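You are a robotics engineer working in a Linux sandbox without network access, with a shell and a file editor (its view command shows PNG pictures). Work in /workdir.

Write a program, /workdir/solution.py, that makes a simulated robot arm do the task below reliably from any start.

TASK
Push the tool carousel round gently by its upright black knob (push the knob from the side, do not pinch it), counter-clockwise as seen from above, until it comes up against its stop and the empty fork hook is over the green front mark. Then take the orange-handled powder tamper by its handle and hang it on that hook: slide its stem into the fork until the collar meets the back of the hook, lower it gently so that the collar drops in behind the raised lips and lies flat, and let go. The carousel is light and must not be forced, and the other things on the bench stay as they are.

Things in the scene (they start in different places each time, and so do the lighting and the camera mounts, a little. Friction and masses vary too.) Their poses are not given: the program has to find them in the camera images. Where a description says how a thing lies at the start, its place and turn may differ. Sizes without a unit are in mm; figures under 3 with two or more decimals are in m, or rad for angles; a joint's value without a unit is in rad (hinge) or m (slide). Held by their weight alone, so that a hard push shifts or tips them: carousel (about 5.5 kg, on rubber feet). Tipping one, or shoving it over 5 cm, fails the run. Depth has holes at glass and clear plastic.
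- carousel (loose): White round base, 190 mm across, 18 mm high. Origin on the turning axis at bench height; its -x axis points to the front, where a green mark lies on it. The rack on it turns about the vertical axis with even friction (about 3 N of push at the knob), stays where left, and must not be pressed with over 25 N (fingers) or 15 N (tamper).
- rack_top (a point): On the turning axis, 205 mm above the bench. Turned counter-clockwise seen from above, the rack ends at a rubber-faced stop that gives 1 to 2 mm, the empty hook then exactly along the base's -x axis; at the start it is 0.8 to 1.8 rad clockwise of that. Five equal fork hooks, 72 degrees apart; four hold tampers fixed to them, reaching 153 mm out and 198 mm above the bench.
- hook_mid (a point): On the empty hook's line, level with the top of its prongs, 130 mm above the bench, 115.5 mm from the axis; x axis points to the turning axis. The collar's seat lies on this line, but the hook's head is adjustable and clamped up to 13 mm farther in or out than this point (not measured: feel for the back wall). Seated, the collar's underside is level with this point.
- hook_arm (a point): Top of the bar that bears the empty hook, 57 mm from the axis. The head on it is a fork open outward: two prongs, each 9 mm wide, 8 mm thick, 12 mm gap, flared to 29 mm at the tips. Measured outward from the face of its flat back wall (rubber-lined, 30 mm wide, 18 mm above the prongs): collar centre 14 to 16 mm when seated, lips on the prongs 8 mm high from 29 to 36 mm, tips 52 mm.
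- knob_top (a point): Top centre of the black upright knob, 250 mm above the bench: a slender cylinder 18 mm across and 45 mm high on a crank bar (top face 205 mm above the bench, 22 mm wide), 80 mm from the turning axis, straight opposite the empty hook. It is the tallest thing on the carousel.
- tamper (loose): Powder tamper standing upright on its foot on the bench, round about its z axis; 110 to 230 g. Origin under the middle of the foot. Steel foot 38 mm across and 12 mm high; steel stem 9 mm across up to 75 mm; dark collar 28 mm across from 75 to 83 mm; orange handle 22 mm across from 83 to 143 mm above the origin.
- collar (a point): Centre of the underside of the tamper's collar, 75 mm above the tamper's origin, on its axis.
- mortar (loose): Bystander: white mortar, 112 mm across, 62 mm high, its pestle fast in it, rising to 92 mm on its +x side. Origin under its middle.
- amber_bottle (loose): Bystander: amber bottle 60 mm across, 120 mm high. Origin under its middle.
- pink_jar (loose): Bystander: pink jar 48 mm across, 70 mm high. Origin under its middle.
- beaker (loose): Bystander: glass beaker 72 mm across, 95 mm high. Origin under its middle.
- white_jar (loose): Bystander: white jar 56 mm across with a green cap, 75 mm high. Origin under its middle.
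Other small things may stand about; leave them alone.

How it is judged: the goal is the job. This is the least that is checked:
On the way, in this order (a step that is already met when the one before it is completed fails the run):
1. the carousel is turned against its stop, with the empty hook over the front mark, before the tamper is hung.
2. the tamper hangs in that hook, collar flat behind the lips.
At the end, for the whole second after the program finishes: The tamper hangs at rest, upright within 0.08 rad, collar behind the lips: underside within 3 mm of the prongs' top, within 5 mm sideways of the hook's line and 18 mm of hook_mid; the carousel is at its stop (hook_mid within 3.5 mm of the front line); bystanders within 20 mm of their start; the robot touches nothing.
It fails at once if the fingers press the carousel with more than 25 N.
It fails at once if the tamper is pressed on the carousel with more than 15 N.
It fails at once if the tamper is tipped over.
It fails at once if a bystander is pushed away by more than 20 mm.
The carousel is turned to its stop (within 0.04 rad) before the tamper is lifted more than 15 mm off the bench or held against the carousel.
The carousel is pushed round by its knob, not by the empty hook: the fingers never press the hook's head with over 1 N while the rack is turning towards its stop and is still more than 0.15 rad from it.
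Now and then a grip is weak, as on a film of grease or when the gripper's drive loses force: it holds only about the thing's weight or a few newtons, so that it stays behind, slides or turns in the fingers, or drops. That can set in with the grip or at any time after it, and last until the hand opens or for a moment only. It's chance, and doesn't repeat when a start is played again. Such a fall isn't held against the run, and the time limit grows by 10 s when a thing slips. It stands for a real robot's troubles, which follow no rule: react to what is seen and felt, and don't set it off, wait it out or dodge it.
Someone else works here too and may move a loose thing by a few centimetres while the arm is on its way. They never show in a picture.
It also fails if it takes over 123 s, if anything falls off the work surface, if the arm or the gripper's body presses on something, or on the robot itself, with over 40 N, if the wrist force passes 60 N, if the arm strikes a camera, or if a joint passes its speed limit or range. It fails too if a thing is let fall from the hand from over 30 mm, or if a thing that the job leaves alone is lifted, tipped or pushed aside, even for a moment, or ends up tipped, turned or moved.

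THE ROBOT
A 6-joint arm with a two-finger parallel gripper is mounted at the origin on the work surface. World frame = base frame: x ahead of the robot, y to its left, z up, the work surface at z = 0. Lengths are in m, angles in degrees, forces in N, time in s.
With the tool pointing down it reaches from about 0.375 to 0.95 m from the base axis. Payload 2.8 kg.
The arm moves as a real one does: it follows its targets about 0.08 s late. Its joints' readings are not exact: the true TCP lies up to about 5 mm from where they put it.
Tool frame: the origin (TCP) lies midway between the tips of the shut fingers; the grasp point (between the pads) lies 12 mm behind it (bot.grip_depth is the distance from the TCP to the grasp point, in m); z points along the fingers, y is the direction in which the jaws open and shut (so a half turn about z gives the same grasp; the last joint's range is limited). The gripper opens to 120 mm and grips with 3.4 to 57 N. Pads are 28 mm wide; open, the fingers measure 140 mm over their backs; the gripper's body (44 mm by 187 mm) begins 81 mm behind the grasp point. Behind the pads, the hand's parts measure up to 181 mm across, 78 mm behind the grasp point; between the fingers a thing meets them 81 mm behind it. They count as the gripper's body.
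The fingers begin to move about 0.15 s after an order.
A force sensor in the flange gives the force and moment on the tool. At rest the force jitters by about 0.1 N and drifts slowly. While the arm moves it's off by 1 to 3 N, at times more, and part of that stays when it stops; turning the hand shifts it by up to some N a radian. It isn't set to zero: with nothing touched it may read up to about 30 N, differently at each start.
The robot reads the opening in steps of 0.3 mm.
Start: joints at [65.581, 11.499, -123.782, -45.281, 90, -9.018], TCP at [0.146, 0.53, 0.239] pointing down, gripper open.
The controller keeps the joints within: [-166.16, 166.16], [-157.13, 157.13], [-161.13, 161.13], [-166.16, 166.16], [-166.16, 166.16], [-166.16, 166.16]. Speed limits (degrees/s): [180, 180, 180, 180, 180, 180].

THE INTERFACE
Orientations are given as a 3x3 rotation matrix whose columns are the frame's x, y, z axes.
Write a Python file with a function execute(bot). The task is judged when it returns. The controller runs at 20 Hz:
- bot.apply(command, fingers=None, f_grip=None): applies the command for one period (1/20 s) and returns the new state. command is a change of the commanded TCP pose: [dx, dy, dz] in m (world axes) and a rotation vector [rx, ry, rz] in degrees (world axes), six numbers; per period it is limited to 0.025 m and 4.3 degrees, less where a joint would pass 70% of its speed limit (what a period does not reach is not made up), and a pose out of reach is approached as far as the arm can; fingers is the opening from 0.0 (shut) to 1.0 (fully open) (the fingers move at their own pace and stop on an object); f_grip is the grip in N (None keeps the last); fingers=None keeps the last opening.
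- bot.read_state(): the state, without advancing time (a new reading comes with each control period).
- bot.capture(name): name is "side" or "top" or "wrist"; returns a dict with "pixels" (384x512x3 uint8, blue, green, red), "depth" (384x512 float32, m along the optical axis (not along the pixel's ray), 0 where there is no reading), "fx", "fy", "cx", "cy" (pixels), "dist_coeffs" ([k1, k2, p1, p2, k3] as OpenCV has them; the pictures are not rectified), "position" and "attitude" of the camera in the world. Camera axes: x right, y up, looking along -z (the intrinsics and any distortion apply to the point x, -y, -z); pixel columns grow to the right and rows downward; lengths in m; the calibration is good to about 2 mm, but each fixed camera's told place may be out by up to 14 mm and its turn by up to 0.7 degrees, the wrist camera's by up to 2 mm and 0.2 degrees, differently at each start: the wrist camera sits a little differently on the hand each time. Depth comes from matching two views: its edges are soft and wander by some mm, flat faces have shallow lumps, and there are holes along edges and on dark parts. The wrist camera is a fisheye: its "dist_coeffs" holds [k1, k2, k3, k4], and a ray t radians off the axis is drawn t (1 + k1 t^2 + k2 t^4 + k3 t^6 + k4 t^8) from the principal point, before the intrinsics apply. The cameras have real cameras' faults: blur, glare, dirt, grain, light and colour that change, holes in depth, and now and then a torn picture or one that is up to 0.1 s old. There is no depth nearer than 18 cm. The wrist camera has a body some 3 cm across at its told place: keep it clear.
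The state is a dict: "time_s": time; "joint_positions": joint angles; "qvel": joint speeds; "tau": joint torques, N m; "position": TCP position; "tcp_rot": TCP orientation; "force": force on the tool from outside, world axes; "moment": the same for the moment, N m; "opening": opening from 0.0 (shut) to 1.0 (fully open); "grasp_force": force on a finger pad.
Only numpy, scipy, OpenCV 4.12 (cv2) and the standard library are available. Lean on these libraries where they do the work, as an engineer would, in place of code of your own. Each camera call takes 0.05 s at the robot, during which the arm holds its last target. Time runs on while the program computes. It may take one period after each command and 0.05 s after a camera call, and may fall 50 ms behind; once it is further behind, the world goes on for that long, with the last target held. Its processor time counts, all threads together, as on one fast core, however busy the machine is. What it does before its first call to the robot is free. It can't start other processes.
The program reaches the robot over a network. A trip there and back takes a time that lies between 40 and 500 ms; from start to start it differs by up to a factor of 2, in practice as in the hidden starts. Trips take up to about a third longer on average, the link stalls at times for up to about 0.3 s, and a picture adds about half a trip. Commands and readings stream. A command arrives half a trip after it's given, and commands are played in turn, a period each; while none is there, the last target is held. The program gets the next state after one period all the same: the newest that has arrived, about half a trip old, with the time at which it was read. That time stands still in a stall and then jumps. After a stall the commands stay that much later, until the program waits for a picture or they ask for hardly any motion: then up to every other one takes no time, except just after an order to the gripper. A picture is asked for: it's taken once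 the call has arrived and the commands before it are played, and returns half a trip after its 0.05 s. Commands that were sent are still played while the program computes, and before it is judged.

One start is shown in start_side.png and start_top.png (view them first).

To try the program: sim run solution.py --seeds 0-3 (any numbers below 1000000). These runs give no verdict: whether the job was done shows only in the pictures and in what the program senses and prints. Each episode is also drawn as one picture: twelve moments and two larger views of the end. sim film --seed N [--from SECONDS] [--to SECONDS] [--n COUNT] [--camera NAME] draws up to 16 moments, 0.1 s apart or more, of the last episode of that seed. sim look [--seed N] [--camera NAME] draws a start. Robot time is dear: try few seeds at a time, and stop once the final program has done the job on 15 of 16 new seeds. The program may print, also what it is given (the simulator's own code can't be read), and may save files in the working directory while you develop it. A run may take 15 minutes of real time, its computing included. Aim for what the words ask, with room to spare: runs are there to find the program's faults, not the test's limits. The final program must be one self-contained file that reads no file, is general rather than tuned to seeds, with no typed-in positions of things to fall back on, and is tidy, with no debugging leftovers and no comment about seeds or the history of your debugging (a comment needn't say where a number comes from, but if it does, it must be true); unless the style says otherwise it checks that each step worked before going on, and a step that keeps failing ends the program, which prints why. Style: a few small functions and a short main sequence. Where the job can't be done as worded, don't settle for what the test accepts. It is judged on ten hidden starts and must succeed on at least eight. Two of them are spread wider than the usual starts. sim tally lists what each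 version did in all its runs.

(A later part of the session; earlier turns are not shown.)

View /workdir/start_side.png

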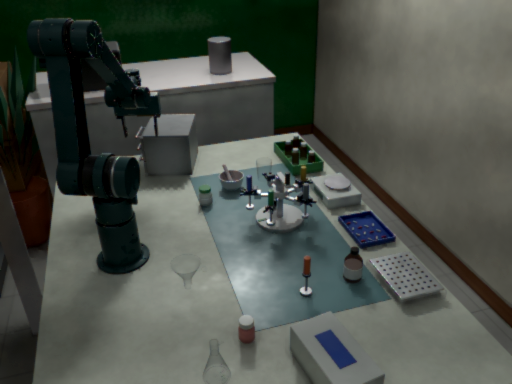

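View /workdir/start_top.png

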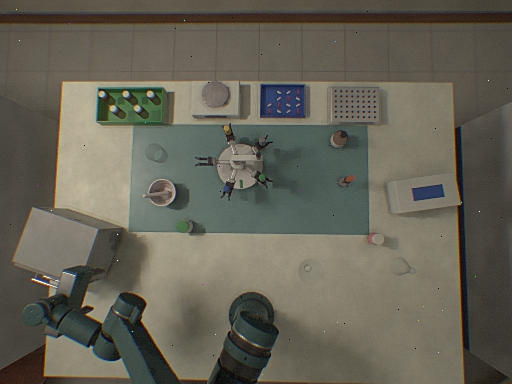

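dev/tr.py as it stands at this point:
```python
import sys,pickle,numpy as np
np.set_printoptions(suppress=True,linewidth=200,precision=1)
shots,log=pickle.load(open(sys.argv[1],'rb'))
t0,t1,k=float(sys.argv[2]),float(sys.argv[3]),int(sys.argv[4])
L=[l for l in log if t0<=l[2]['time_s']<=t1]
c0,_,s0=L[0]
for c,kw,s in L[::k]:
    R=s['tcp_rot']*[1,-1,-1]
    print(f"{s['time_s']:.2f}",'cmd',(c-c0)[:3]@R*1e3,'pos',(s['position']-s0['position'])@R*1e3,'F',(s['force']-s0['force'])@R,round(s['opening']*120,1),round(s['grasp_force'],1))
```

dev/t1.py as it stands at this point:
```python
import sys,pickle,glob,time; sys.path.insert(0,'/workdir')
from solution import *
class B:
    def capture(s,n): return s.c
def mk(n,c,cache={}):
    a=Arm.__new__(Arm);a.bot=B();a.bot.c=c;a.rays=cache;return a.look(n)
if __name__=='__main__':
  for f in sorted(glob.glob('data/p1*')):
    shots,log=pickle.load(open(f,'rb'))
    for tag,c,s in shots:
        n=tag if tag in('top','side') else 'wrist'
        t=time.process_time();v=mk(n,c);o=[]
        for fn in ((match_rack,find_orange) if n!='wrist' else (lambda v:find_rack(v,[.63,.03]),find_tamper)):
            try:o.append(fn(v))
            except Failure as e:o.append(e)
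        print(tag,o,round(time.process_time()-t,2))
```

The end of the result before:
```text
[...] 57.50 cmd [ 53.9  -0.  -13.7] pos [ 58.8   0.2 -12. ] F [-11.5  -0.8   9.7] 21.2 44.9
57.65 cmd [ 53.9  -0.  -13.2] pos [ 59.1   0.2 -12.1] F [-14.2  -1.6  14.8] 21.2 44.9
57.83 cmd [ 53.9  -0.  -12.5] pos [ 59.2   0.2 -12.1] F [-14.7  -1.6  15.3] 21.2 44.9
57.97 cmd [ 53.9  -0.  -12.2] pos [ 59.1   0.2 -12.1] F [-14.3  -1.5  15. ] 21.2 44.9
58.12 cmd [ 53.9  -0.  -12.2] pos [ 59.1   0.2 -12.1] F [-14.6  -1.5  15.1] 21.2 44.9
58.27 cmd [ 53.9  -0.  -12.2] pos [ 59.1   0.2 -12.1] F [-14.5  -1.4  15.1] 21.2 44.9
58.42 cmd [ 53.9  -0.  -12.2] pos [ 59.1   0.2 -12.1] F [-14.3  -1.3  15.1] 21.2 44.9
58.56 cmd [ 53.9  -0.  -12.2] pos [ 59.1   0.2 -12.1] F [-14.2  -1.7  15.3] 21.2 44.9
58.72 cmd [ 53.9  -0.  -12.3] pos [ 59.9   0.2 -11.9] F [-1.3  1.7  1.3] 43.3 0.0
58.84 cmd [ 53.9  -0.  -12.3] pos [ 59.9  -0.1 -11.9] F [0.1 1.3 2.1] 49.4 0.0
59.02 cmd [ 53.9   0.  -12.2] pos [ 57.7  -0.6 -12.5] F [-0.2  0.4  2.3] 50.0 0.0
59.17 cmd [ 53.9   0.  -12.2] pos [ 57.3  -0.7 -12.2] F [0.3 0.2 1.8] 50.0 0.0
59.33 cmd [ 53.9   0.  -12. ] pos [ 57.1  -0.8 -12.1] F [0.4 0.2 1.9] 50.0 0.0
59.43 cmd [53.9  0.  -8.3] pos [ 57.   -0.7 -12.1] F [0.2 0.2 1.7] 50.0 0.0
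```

```bash
cd /workdir; cat > dev/tr.py <<'E'
import sys,pickle,numpy as np
np.set_printoptions(suppress=True,linewidth=220,precision=1,floatmode='fixed')
shots,log=pickle.load(open(sys.argv[1],'rb'))
t0,t1,k=float(sys.argv[2]),float(sys.argv[3]),int(sys.argv[4])
L=[l for l in log if t0<=l[2]['time_s']<=t1]
c0,_,s0=L[0]
for c,kw,s in L[::k]:
    R=s['tcp_rot']*[1,-1,-1]; R=np.array([[R[0,0],-R[1,0],0],[R[1,0],R[0,0],0],[0,0,1]])
    print(f"{s['time_s']:.2f}",'cmd',(c[:3]+[.146,.53,.239]-s0['position'])@R*1e3,'pos',(s['position']-s0['position'])@R*1e3,'F',(s['force']-s0['force'])@R,'q',(s['joint_positions']-s0['joint_positions'])[1:4]*10,'tau',s['tau'][1:4],round(s['opening']*120,1),round(s['grasp_force'],1))
E
python3 dev/tr.py data/r_356887.pkl 46.5 63.5 4; python3 - <<'E'
import sys,pickle; sys.path.insert(0,'/workdir/dev')
from t1 import *
rows=[]
for f in ('data/r_385176.pkl','data/r_356887.pkl'):
    shots,log=pickle.load(open(f,'rb'));R=[];Q=[]
    for n,c,s in shots[6:10]:
        v=mk(n,c);T=(v.points-s['position'])@s['tcp_rot']
        R.append(cv2.resize(c['pixels'][130:270,200:340],(420,420),interpolation=cv2.INTER_CUBIC))
        im=np.zeros((420,420,3),np.uint8)
        for p in T[(np.linalg.norm(T[:,:2],axis=1)<.04)&(T[:,2]<.12)]:
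            k=cv2.applyColorMap(np.uint8([[np.clip(p[2]/.12*255,0,255)]]),cv2.COLORMAP_TURBO)[0,0].tolist()
            cv2.circle(im,(int(210+p[1]*5000),int(210-p[0]*5000)),2,k,-1)
        cv2.circle(im,(210,210),95,(255,255,255));Q.append(im)
    rows+=[np.hstack(R),np.hstack(Q)]
cv2.imwrite('/tmp/m.png',np.vstack(rows))
E
```

View /tmp/m.png

```text
46.54 cmd [12.9  9.3 -0.7] pos [0.0 0.0 0.0] F [0.0 0.0 0.0] q [0.0 0.0 0.0] tau [-3.1 21.8 -1.2] 21.2 45.0
46.81 cmd [16.2 12.4 -0.7] pos [ 8.7  7.0 -1.0] F [ 0.2 -0.2 -0.1] q [8.0 9.8 3.5] tau [-3.6 21.7 -1.2] 21.2 45.0
47.00 cmd [17.8 14.1 -0.7] pos [13.2 10.8 -1.2] F [-0.1  0.2  0.5] q [11.9 15.0  5.2] tau [-3.9 21.7 -1.2] 21.2 45.0
47.20 cmd [17.9 14.4 -0.7] pos [16.3 13.5 -1.2] F [-0.5 -0.1 -0.0] q [14.5 18.7  6.4] tau [-4.3 21.6 -1.2] 21.2 45.0
47.40 cmd [17.8 14.6 -0.7] pos [17.8 14.7 -1.2] F [-0.4 -0.1 -0.0] q [15.8 20.5  6.9] tau [-4.5 21.6 -1.2] 21.2 45.0
47.61 cmd [17.8 14.6 -0.7] pos [17.9 14.8 -1.2] F [-0.5 -0.3 -0.3] q [15.8 20.6  7.0] tau [-4.5 21.7 -1.2] 21.2 45.0
48.19 cmd [20.6 14.4 -4.2] pos [17.9 14.8 -1.2] F [-0.5 -0.1 -0.0] q [15.9 20.6  7.0] tau [-4.7 21.7 -1.2] 21.2 45.0
48.38 cmd [ 29.2  13.8 -14.9] pos [18.0 14.9 -2.1] F [-0.6  0.0  0.6] q [17.4 21.1  6.9] tau [ 4.2 22.1 -4.5] 21.2 45.0
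48.56 cmd [ 35.8  13.3 -23.0] pos [22.9 14.9 -9.8] F [ 0.4 -0.0  0.5] q [34.8 26.0 -3.5] tau [-2.1 21.5 -7.3] 21.2 45.0
48.78 cmd [ 36.1  13.3 -23.5] pos [ 32.5  14.0 -20.8] F [ 0.4  0.1 -0.1] q [ 62.8  34.6 -24.3] tau [-8.4 20.6 -7.3] 21.2 45.0
48.98 cmd [ 36.1  13.3 -23.5] pos [ 35.9  13.7 -24.7] F [0.0 0.1 0.3] q [ 72.4  37.8 -31.3] tau [-10.3  20.7  -7.3] 21.2 45.0
49.17 cmd [ 36.1  13.3 -23.5] pos [ 36.2  13.6 -24.4] F [0.2 0.2 0.6] q [ 72.4  37.8 -31.8] tau [-15.0  20.4  -7.2] 21.2 45.0
49.39 cmd [ 36.8  13.3 -23.5] pos [ 36.1  13.6 -24.4] F [ 0.0 -0.2  0.3] q [ 72.4  37.8 -31.8] tau [-18.3  20.1  -7.3] 21.2 45.0
49.57 cmd [ 38.7  13.3 -23.5] pos [ 36.1  13.6 -24.5] F [0.3 0.0 0.3] q [ 72.4  37.8 -31.8] tau [-19.5  20.9  -7.3] 21.2 45.0
49.79 cmd [ 41.6  13.3 -23.5] pos [ 38.0  13.3 -23.2] F [-0.0  0.2  0.1] q [ 72.4  39.7 -31.8] tau [-9.3 20.7 -6.2] 21.2 45.0
49.96 cmd [ 45.4  13.3 -23.5] pos [ 40.4  13.1 -22.3] F [-0.7  0.4  0.2] q [ 73.5  42.5 -31.8] tau [-6.5 20.8 -4.0] 21.2 45.0
50.12 cmd [ 49.7  13.3 -23.5] pos [ 43.3  12.9 -22.4] F [-0.4  0.4  0.3] q [ 76.5  46.3 -31.8] tau [-7.2 21.1 -0.8] 21.2 45.0
50.38 cmd [ 54.5  13.3 -23.5] pos [ 47.3  13.4 -23.6] F [-0.3  0.2  0.7] q [ 81.5  53.9 -26.3] tau [-7.4 21.1 -1.2] 21.2 45.0
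50.59 cmd [ 59.5  13.3 -23.5] pos [ 51.7  13.5 -23.9] F [-0.4 -0.3  0.6] q [ 85.8  61.1 -22.7] tau [-7.8 21.2 -1.2] 21.2 45.0
50.78 cmd [ 64.5  13.3 -23.5] pos [ 56.3  13.5 -24.0] F [ 0.0 -0.1  0.5] q [ 90.0  68.4 -19.5] tau [-8.2 21.3 -1.2] 21.2 45.0
50.98 cmd [ 69.4  13.3 -23.5] pos [ 61.3  13.5 -24.0] F [-0.5  0.6  0.5] q [ 94.6  76.1 -16.2] tau [-8.6 21.3 -1.2] 21.2 45.0
51.17 cmd [ 73.9  13.3 -23.5] pos [ 66.0  13.5 -24.0] F [-0.4  0.4  0.2] q [ 98.8  83.4 -13.1] tau [-8.9 21.4 -1.2] 21.2 45.0
51.38 cmd [ 77.8  13.3 -23.5] pos [ 70.7  13.5 -24.0] F [-0.4  0.6  0.1] q [103.0  90.7 -10.0] tau [-9.4 21.4 -1.2] 21.2 45.0
51.57 cmd [ 80.9  13.3 -23.5] pos [ 74.8  13.6 -24.0] F [-0.3  0.1 -0.1] q [106.7  97.2  -7.2] tau [-9.8 21.4 -1.2] 21.2 45.0
51.78 cmd [ 83.1  13.3 -23.5] pos [ 78.9  13.6 -24.0] F [-0.2  0.7  0.2] q [110.3 103.5  -4.5] tau [-10.2  21.4  -1.2] 21.2 45.0
51.99 cmd [ 84.1  13.3 -23.5] pos [ 81.8  13.6 -24.0] F [-0.3  0.5  0.1] q [113.0 108.2  -2.5] tau [-10.6  21.4  -1.2] 21.2 45.0
52.17 cmd [ 84.1  13.3 -23.5] pos [ 83.5  13.5 -24.0] F [-0.4  0.1 -0.2] q [114.4 110.7  -1.4] tau [-10.8  21.4  -1.2] 21.2 45.0
52.38 cmd [ 84.1  13.3 -23.5] pos [ 84.2  13.6 -24.0] F [-0.3 -0.0  0.0] q [115.0 111.9  -0.9] tau [-10.8  21.4  -1.2] 21.2 45.0
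52.59 cmd [ 84.1  13.3 -23.5] pos [ 84.2  13.5 -24.0] F [-0.3  0.0  0.0] q [115.0 111.9  -0.9] tau [-10.9  21.5  -1.2] 21.2 45.0
52.79 cmd [ 84.3  13.3 -23.5] pos [ 84.2  13.5 -24.0] F [-0.5  0.1 -0.1] q [115.0 111.9  -0.9] tau [-11.0  21.5  -1.3] 21.2 45.0
52.98 cmd [ 84.9  13.3 -23.5] pos [ 84.2  13.6 -24.0] F [-0.4  0.1  0.3] q [115.0 111.9  -0.9] tau [-11.0  21.5  -1.3] 21.2 45.0
53.15 cmd [ 85.5  13.3 -23.5] pos [ 84.3  13.5 -23.9] F [-0.5  0.4 -0.1] q [115.1 112.1  -0.8] tau [-7.5 22.0 -0.9] 21.2 45.0
53.38 cmd [ 86.1  13.3 -23.5] pos [ 85.1  13.7 -24.2] F [-0.5  0.4  0.3] q [116.0 113.4   0.0] tau [-11.1  21.8  -1.3] 21.2 45.0
53.58 cmd [ 86.7  13.3 -23.5] pos [ 85.8  13.6 -24.0] F [-0.4  0.4  0.2] q [116.5 114.5   0.3] tau [-10.8  21.6  -1.2] 21.2 45.0
53.78 cmd [ 87.3  13.3 -23.5] pos [ 86.5  13.6 -24.0] F [-0.4  0.4  0.1] q [117.0 115.4   0.7] tau [-10.8  21.6  -1.2] 21.2 45.0
53.97 cmd [ 87.7  13.3 -23.5] pos [ 87.0  13.5 -24.0] F [-0.5  0.2  0.1] q [117.5 116.3   1.0] tau [-11.1  21.5  -1.2] 21.2 45.0
54.13 cmd [ 88.3  13.3 -23.5] pos [ 87.2  13.6 -24.0] F [-0.5  0.5  0.1] q [117.8 116.7   1.2] tau [-10.8  21.7  -1.2] 21.2 45.0
54.38 cmd [ 88.9  13.3 -23.5] pos [ 88.0  13.5 -24.0] F [-0.4  0.5  0.2] q [118.4 117.9   1.7] tau [-11.0  21.6  -1.2] 21.2 45.0
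54.58 cmd [ 89.5  13.3 -23.5] pos [ 88.6  13.5 -24.0] F [-0.6  0.0  0.0] q [119.0 118.9   2.1] tau [-11.0  21.6  -1.2] 21.2 45.0
54.78 cmd [ 90.1  13.3 -23.5] pos [ 89.2  13.4 -24.0] F [-0.2 -0.3  0.0] q [119.5 119.8   2.6] tau [-11.1  21.6  -1.2] 21.2 45.0
54.98 cmd [ 90.7  13.3 -23.5] pos [ 89.7  13.4 -24.0] F [-0.2  0.1 -0.2] q [120.0 120.7   3.0] tau [-11.1  21.6  -1.2] 21.2 45.0
55.18 cmd [ 91.3  13.3 -23.5] pos [ 90.4  13.4 -24.0] F [-0.4  0.6 -0.2] q [120.6 121.7   3.4] tau [-11.1  21.7  -1.2] 21.2 45.0
55.38 cmd [ 91.9  13.3 -23.5] pos [ 91.0  13.4 -24.0] F [-0.1  0.7 -0.2] q [121.1 122.6   3.8] tau [-11.2  21.7  -1.2] 21.2 45.0
55.59 cmd [ 92.5  13.3 -23.5] pos [ 91.6  13.4 -24.0] F [-0.1  0.5 -0.0] q [121.7 123.7   4.2] tau [-11.2  21.7  -1.2] 21.2 45.0
55.79 cmd [ 93.1  13.3 -23.5] pos [ 92.2  13.4 -24.0] F [-0.1  0.4 -0.2] q [122.2 124.6   4.7] tau [-11.3  21.7  -1.2] 21.2 45.0
55.99 cmd [ 93.7  13.3 -23.5] pos [ 92.8  13.4 -24.0] F [-0.1  0.7  0.1] q [122.8 125.6   5.1] tau [-11.3  21.7  -1.2] 21.2 45.0
56.17 cmd [ 94.3  13.3 -23.5] pos [ 93.1  13.4 -24.2] F [-0.8  0.8 -0.1] q [123.2 126.3   5.6] tau [-11.4  22.1  -1.4] 21.2 45.0
56.38 cmd [ 94.9  13.3 -23.5] pos [ 93.3  13.3 -24.4] F [-2.7  0.7  0.4] q [123.8 127.0   6.3] tau [-11.5  22.9  -1.7] 21.2 45.0
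56.58 cmd [ 95.0  13.3 -23.5] pos [ 93.6  13.3 -24.7] F [-4.4  0.6  0.7] q [124.4 127.8   7.0] tau [-11.8  23.9  -2.1] 21.2 45.0
56.77 cmd [ 93.8  13.1 -23.5] pos [ 93.9  13.1 -24.8] F [-6.2  0.9  1.2] q [124.9 128.6   7.6] tau [-12.0  24.6  -2.5] 21.2 45.0
56.99 cmd [ 92.6  13.0 -23.5] pos [ 93.9  13.1 -24.9] F [-6.3  0.6  0.8] q [124.9 128.6   7.6] tau [-18.3  19.8  -3.1] 21.2 45.0
57.16 cmd [ 92.4  13.0 -23.5] pos [ 93.9  13.1 -24.8] F [-6.1  0.4  0.8] q [124.9 128.7   7.6] tau [-24.8  14.3  -3.8] 21.2 45.0
57.38 cmd [ 92.4  13.0 -23.5] pos [ 93.9  13.1 -24.8] F [-6.2  0.9  1.0] q [124.9 128.6   7.6] tau [-28.3  10.8  -4.4] 21.2 45.0
57.59 cmd [ 92.4  13.0 -23.5] pos [ 93.9  13.1 -24.9] F [-6.3  0.6  0.8] q [124.9 128.6   7.6] tau [-28.1  10.8  -4.4] 21.2 45.0
57.76 cmd [ 92.4  13.0 -24.1] pos [ 93.9  13.1 -24.9] F [-6.2  0.7  0.9] q [125.0 128.6   7.6] tau [-28.1  10.8  -4.4] 21.2 45.0
57.99 cmd [ 92.4  13.0 -24.9] pos [ 93.9  13.1 -24.9] F [-6.2  0.7  0.8] q [124.9 128.6   7.7] tau [-24.4  10.4  -4.9] 21.2 45.0
58.18 cmd [ 92.4  13.0 -25.7] pos [ 93.9  13.1 -24.9] F [-6.2  0.6  0.8] q [124.9 128.7   7.6] tau [-16.7   9.5  -6.4] 21.2 45.0
58.38 cmd [ 92.4  13.0 -26.5] pos [ 93.9  13.1 -24.9] F [-6.2  0.7  0.6] q [124.9 128.7   7.6] tau [-9.3  8.6 -7.8] 21.2 45.0
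58.58 cmd [ 92.4  13.0 -27.3] pos [ 93.9  13.2 -25.7] F [-6.0  0.6  1.2] q [126.0 128.7   7.1] tau [-11.9   7.6  -8.5] 21.2 45.0
58.79 cmd [ 92.4  13.0 -28.1] pos [ 93.9  13.0 -26.5] F [-6.1  0.3  1.2] q [127.3 128.5   5.6] tau [-12.0   8.2  -8.6] 21.2 45.0
58.98 cmd [ 92.4  13.0 -28.9] pos [ 93.8  13.2 -27.4] F [-6.0  0.4  0.9] q [128.3 128.1   4.2] tau [-12.0   8.0  -8.5] 21.2 45.0
59.15 cmd [ 92.4  13.0 -29.7] pos [ 93.8  13.1 -28.0] F [-5.7  0.5  1.1] q [129.3 127.8   3.0] tau [-12.0   8.0  -8.5] 21.2 45.0
59.39 cmd [ 92.4  13.0 -30.3] pos [ 93.8  13.1 -29.0] F [-5.6  0.3  1.2] q [130.7 127.5   1.3] tau [-12.7   8.1  -8.5] 21.2 45.0
59.58 cmd [ 92.4  13.0 -31.1] pos [ 93.8  13.1 -29.6] F [-5.5  0.5  1.2] q [131.5 127.3   0.3] tau [-12.1   8.0  -8.6] 21.2 45.0
59.78 cmd [ 92.4  13.0 -31.9] pos [ 93.8  13.1 -30.4] F [-5.6  0.5  0.9] q [132.7 127.1  -1.1] tau [-12.2   8.0  -8.6] 21.2 45.0
59.95 cmd [ 92.4  13.0 -32.7] pos [ 93.8  13.1 -31.1] F [-5.6  0.2  1.1] q [133.6 126.8  -2.3] tau [-12.2   8.0  -8.6] 21.2 45.0
60.16 cmd [ 92.4  13.0 -33.5] pos [ 93.8  13.1 -32.0] F [-6.0  0.2  0.8] q [134.8 126.6  -3.8] tau [-12.2   7.9  -8.6] 21.2 45.0
60.38 cmd [ 92.4  13.0 -34.3] pos [ 93.8  13.1 -32.8] F [-6.2  0.1  1.3] q [136.1 126.3  -5.3] tau [-12.3   7.9  -8.6] 21.2 45.0
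60.58 cmd [ 92.4  13.0 -35.1] pos [ 93.8  13.1 -33.7] F [-6.3  0.0  1.3] q [137.3 126.0  -6.7] tau [-12.3   7.9  -8.6] 21.2 45.0
60.78 cmd [ 92.4  13.0 -35.9] pos [ 93.8  13.1 -34.5] F [-6.4  0.2  1.2] q [138.5 125.8  -8.1] tau [-12.4   7.9  -8.6] 21.2 45.0
60.98 cmd [ 92.4  13.0 -36.7] pos [ 93.8  13.1 -35.3] F [-6.0  0.3  1.3] q [139.6 125.5  -9.5] tau [-12.4   7.8  -8.6] 21.2 45.0
61.18 cmd [ 92.4  13.0 -37.5] pos [ 93.8  13.1 -36.1] F [-6.3  0.3  1.4] q [140.8 125.3 -10.9] tau [-12.5   7.8  -8.6] 21.2 45.0
61.29 cmd [ 92.4  13.0 -38.3] pos [ 93.9  13.1 -36.4] F [-7.4  0.5  3.1] q [141.3 125.2 -11.8] tau [-12.1   7.8  -8.5] 21.2 45.0
61.59 cmd [ 92.4  12.9 -37.8] pos [ 94.4  12.9 -36.6] F [-11.2   2.0   9.5] q [142.1 124.9 -14.1] tau [-8.8  7.6 -8.3] 21.2 45.0
61.77 cmd [ 92.4  12.9 -36.5] pos [ 94.6  12.8 -36.6] F [-13.4   2.7  13.0] q [142.5 124.9 -15.2] tau [-8.6  7.5 -8.1] 21.2 45.0
61.98 cmd [ 92.4  12.9 -35.5] pos [ 94.6  12.8 -36.6] F [-13.2   2.8  12.8] q [142.5 124.8 -15.2] tau [-20.6   8.6  -6.3] 21.2 45.0
62.16 cmd [ 92.4  12.9 -35.4] pos [ 94.6  12.9 -36.6] F [-13.1   2.3  12.9] q [142.5 124.8 -15.2] tau [-32.3   9.8  -4.1] 21.2 45.0
62.38 cmd [ 92.4  12.9 -35.4] pos [ 94.6  12.8 -36.6] F [-13.4   2.6  13.0] q [142.5 124.8 -15.2] tau [-36.1  10.3  -2.9] 21.2 45.0
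62.58 cmd [ 92.4  13.0 -35.4] pos [ 94.6  12.8 -36.6] F [-13.1   2.9  13.1] q [142.5 124.8 -15.2] tau [-35.9  10.3  -2.9] 21.2 45.0
62.79 cmd [ 92.4  12.9 -35.4] pos [ 95.9  13.8 -36.3] F [0.6 0.3 1.3] q [143.0 125.6 -16.0] tau [-43.5   5.2  -2.9] 43.3 0.0
62.99 cmd [ 92.4  12.8 -35.4] pos [ 94.3  14.2 -36.5] F [ 0.7 -0.0  1.7] q [141.7 123.4 -16.0] tau [-46.2   4.7  -2.9] 50.0 0.0
63.17 cmd [ 92.4  12.8 -35.4] pos [ 93.5  14.5 -36.0] F [0.8 0.3 1.2] q [140.2 122.0 -16.0] tau [-45.5   4.5  -2.9] 50.0 0.0
63.39 cmd [ 92.4  12.8 -35.2] pos [ 93.0  14.3 -35.9] F [ 0.2 -0.3  1.6] q [139.7 121.4 -16.0] tau [-45.6   4.5  -2.9] 50.0 0.0
```

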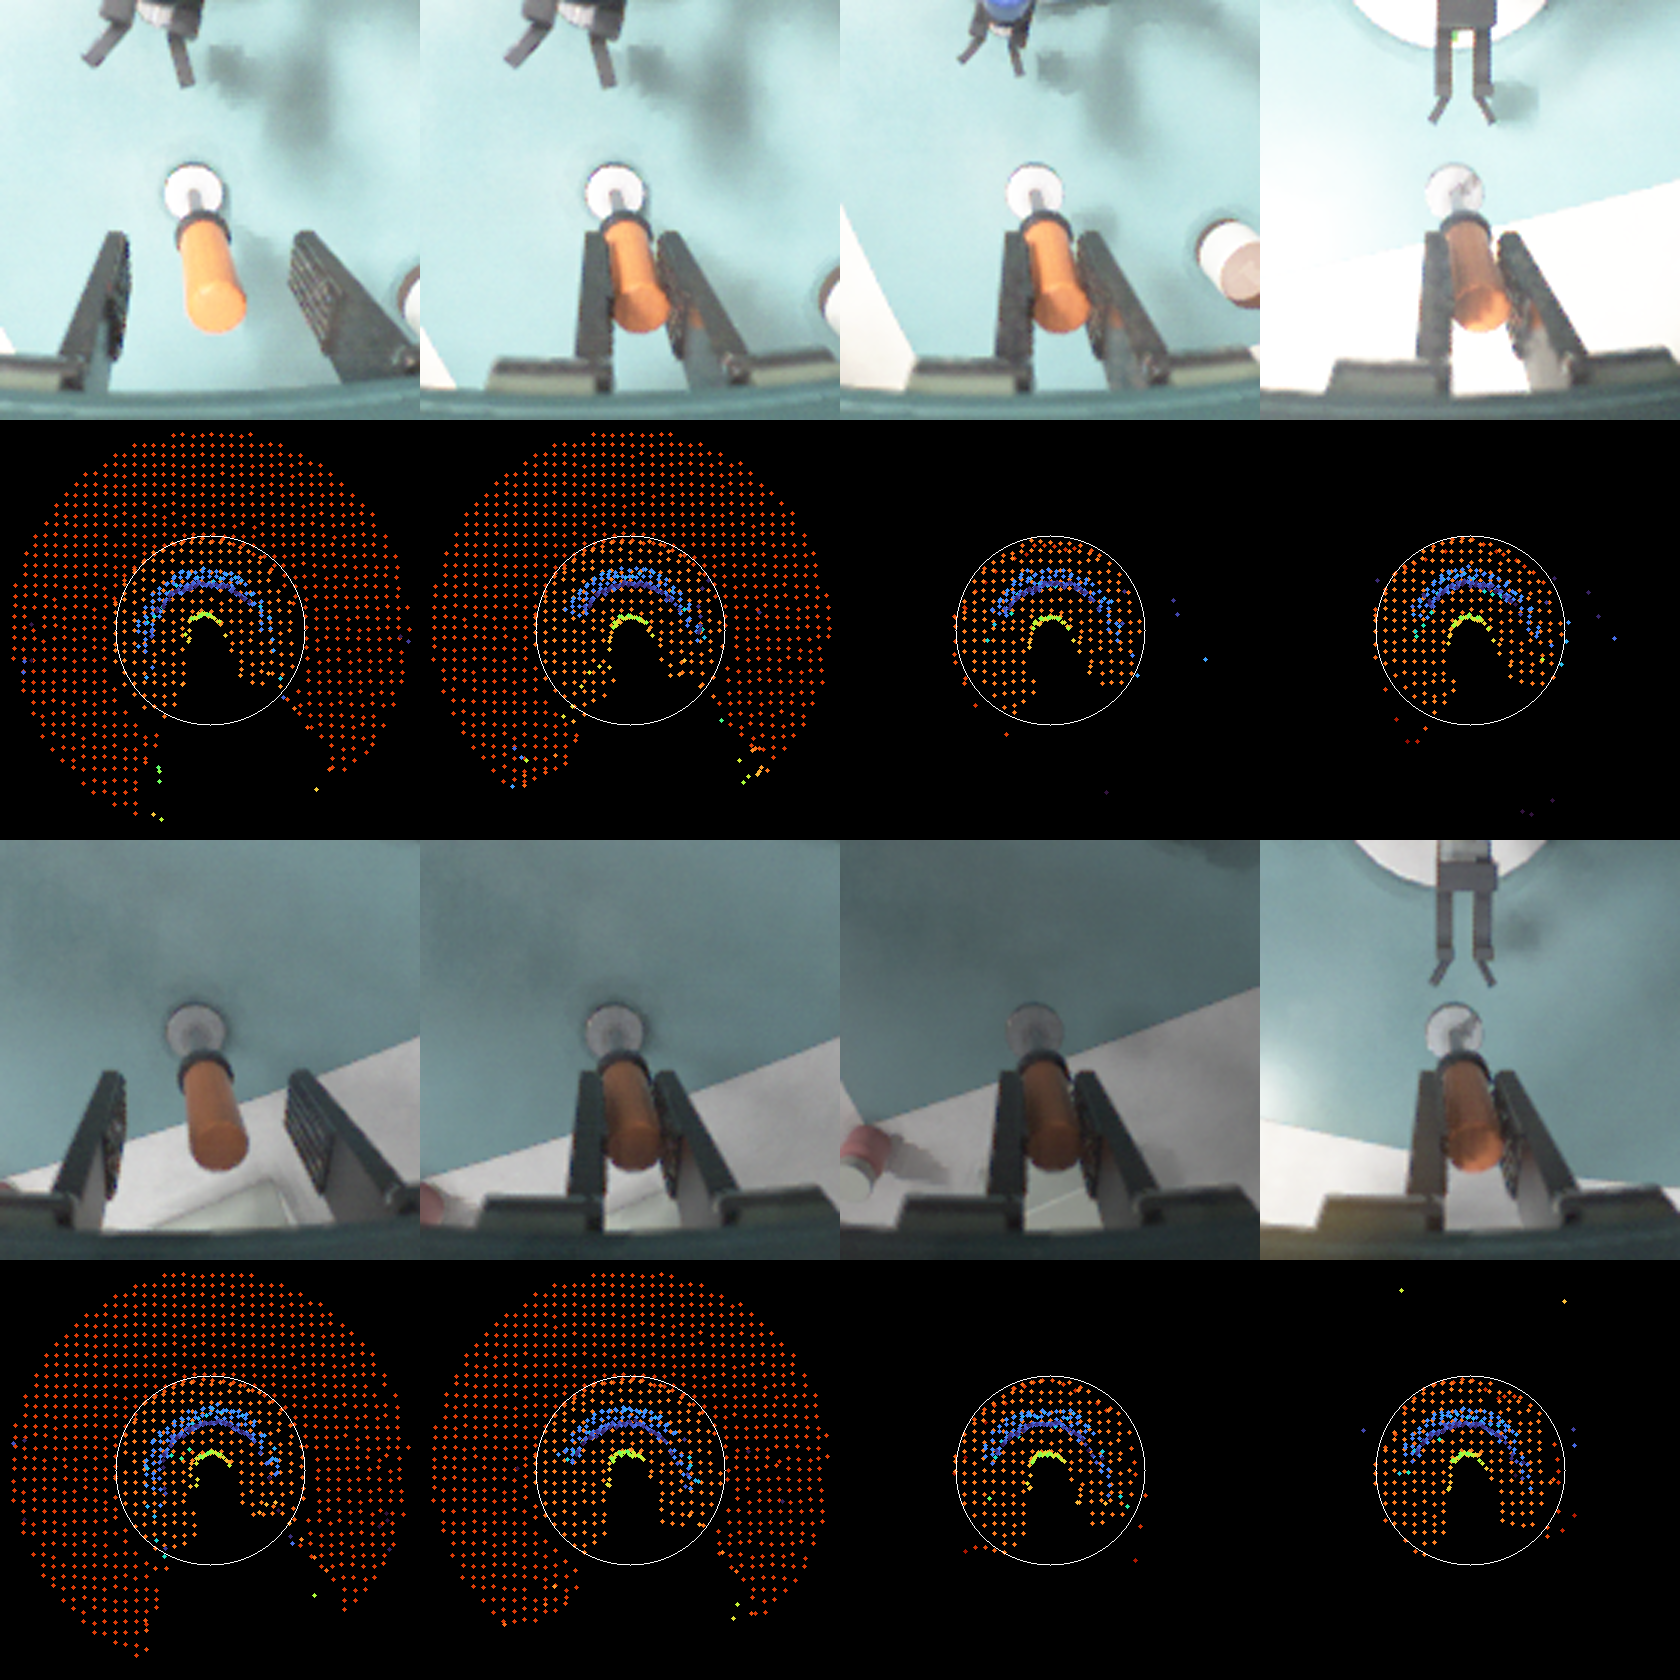

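```bash
cd /workdir; rm pics/look_*; for s in $(seq 10 29); do sim look --seed $s --camera top >/dev/null; done; python3 -c "
import cv2,numpy as np,glob
F=sorted(glob.glob('pics/look_*'),key=lambda f:int(f[10:-4]))
I=[cv2.resize(cv2.imread(f)[70:300,100:420],None,fx=1.4,fy=1.4,interpolation=cv2.INTER_CUBIC) for f in F]
cv2.imwrite('/tmp/m.png',np.vstack([np.hstack(I[i:i+4]) for i in range(0,20,4)]))
import pickle
s,l=pickle.load(open('data/r_385176.pkl','rb'));q=np.array([x[2]['joint_positions'] for x in l]);print(q.min(0),q.max(0)); i=q[:,2].argmin();print(l[i][2]['position'])"
```

View /tmp/m.png

```text
[ -28.78026721   -8.82028395 -150.66849901  -70.83524782   89.33562944
 -100.53570954] [  65.58802752   30.63100343 -102.53775931  -29.53335223   90.12172023
   66.05102776]
[0.38850081 0.00185303 0.193167  ]
```

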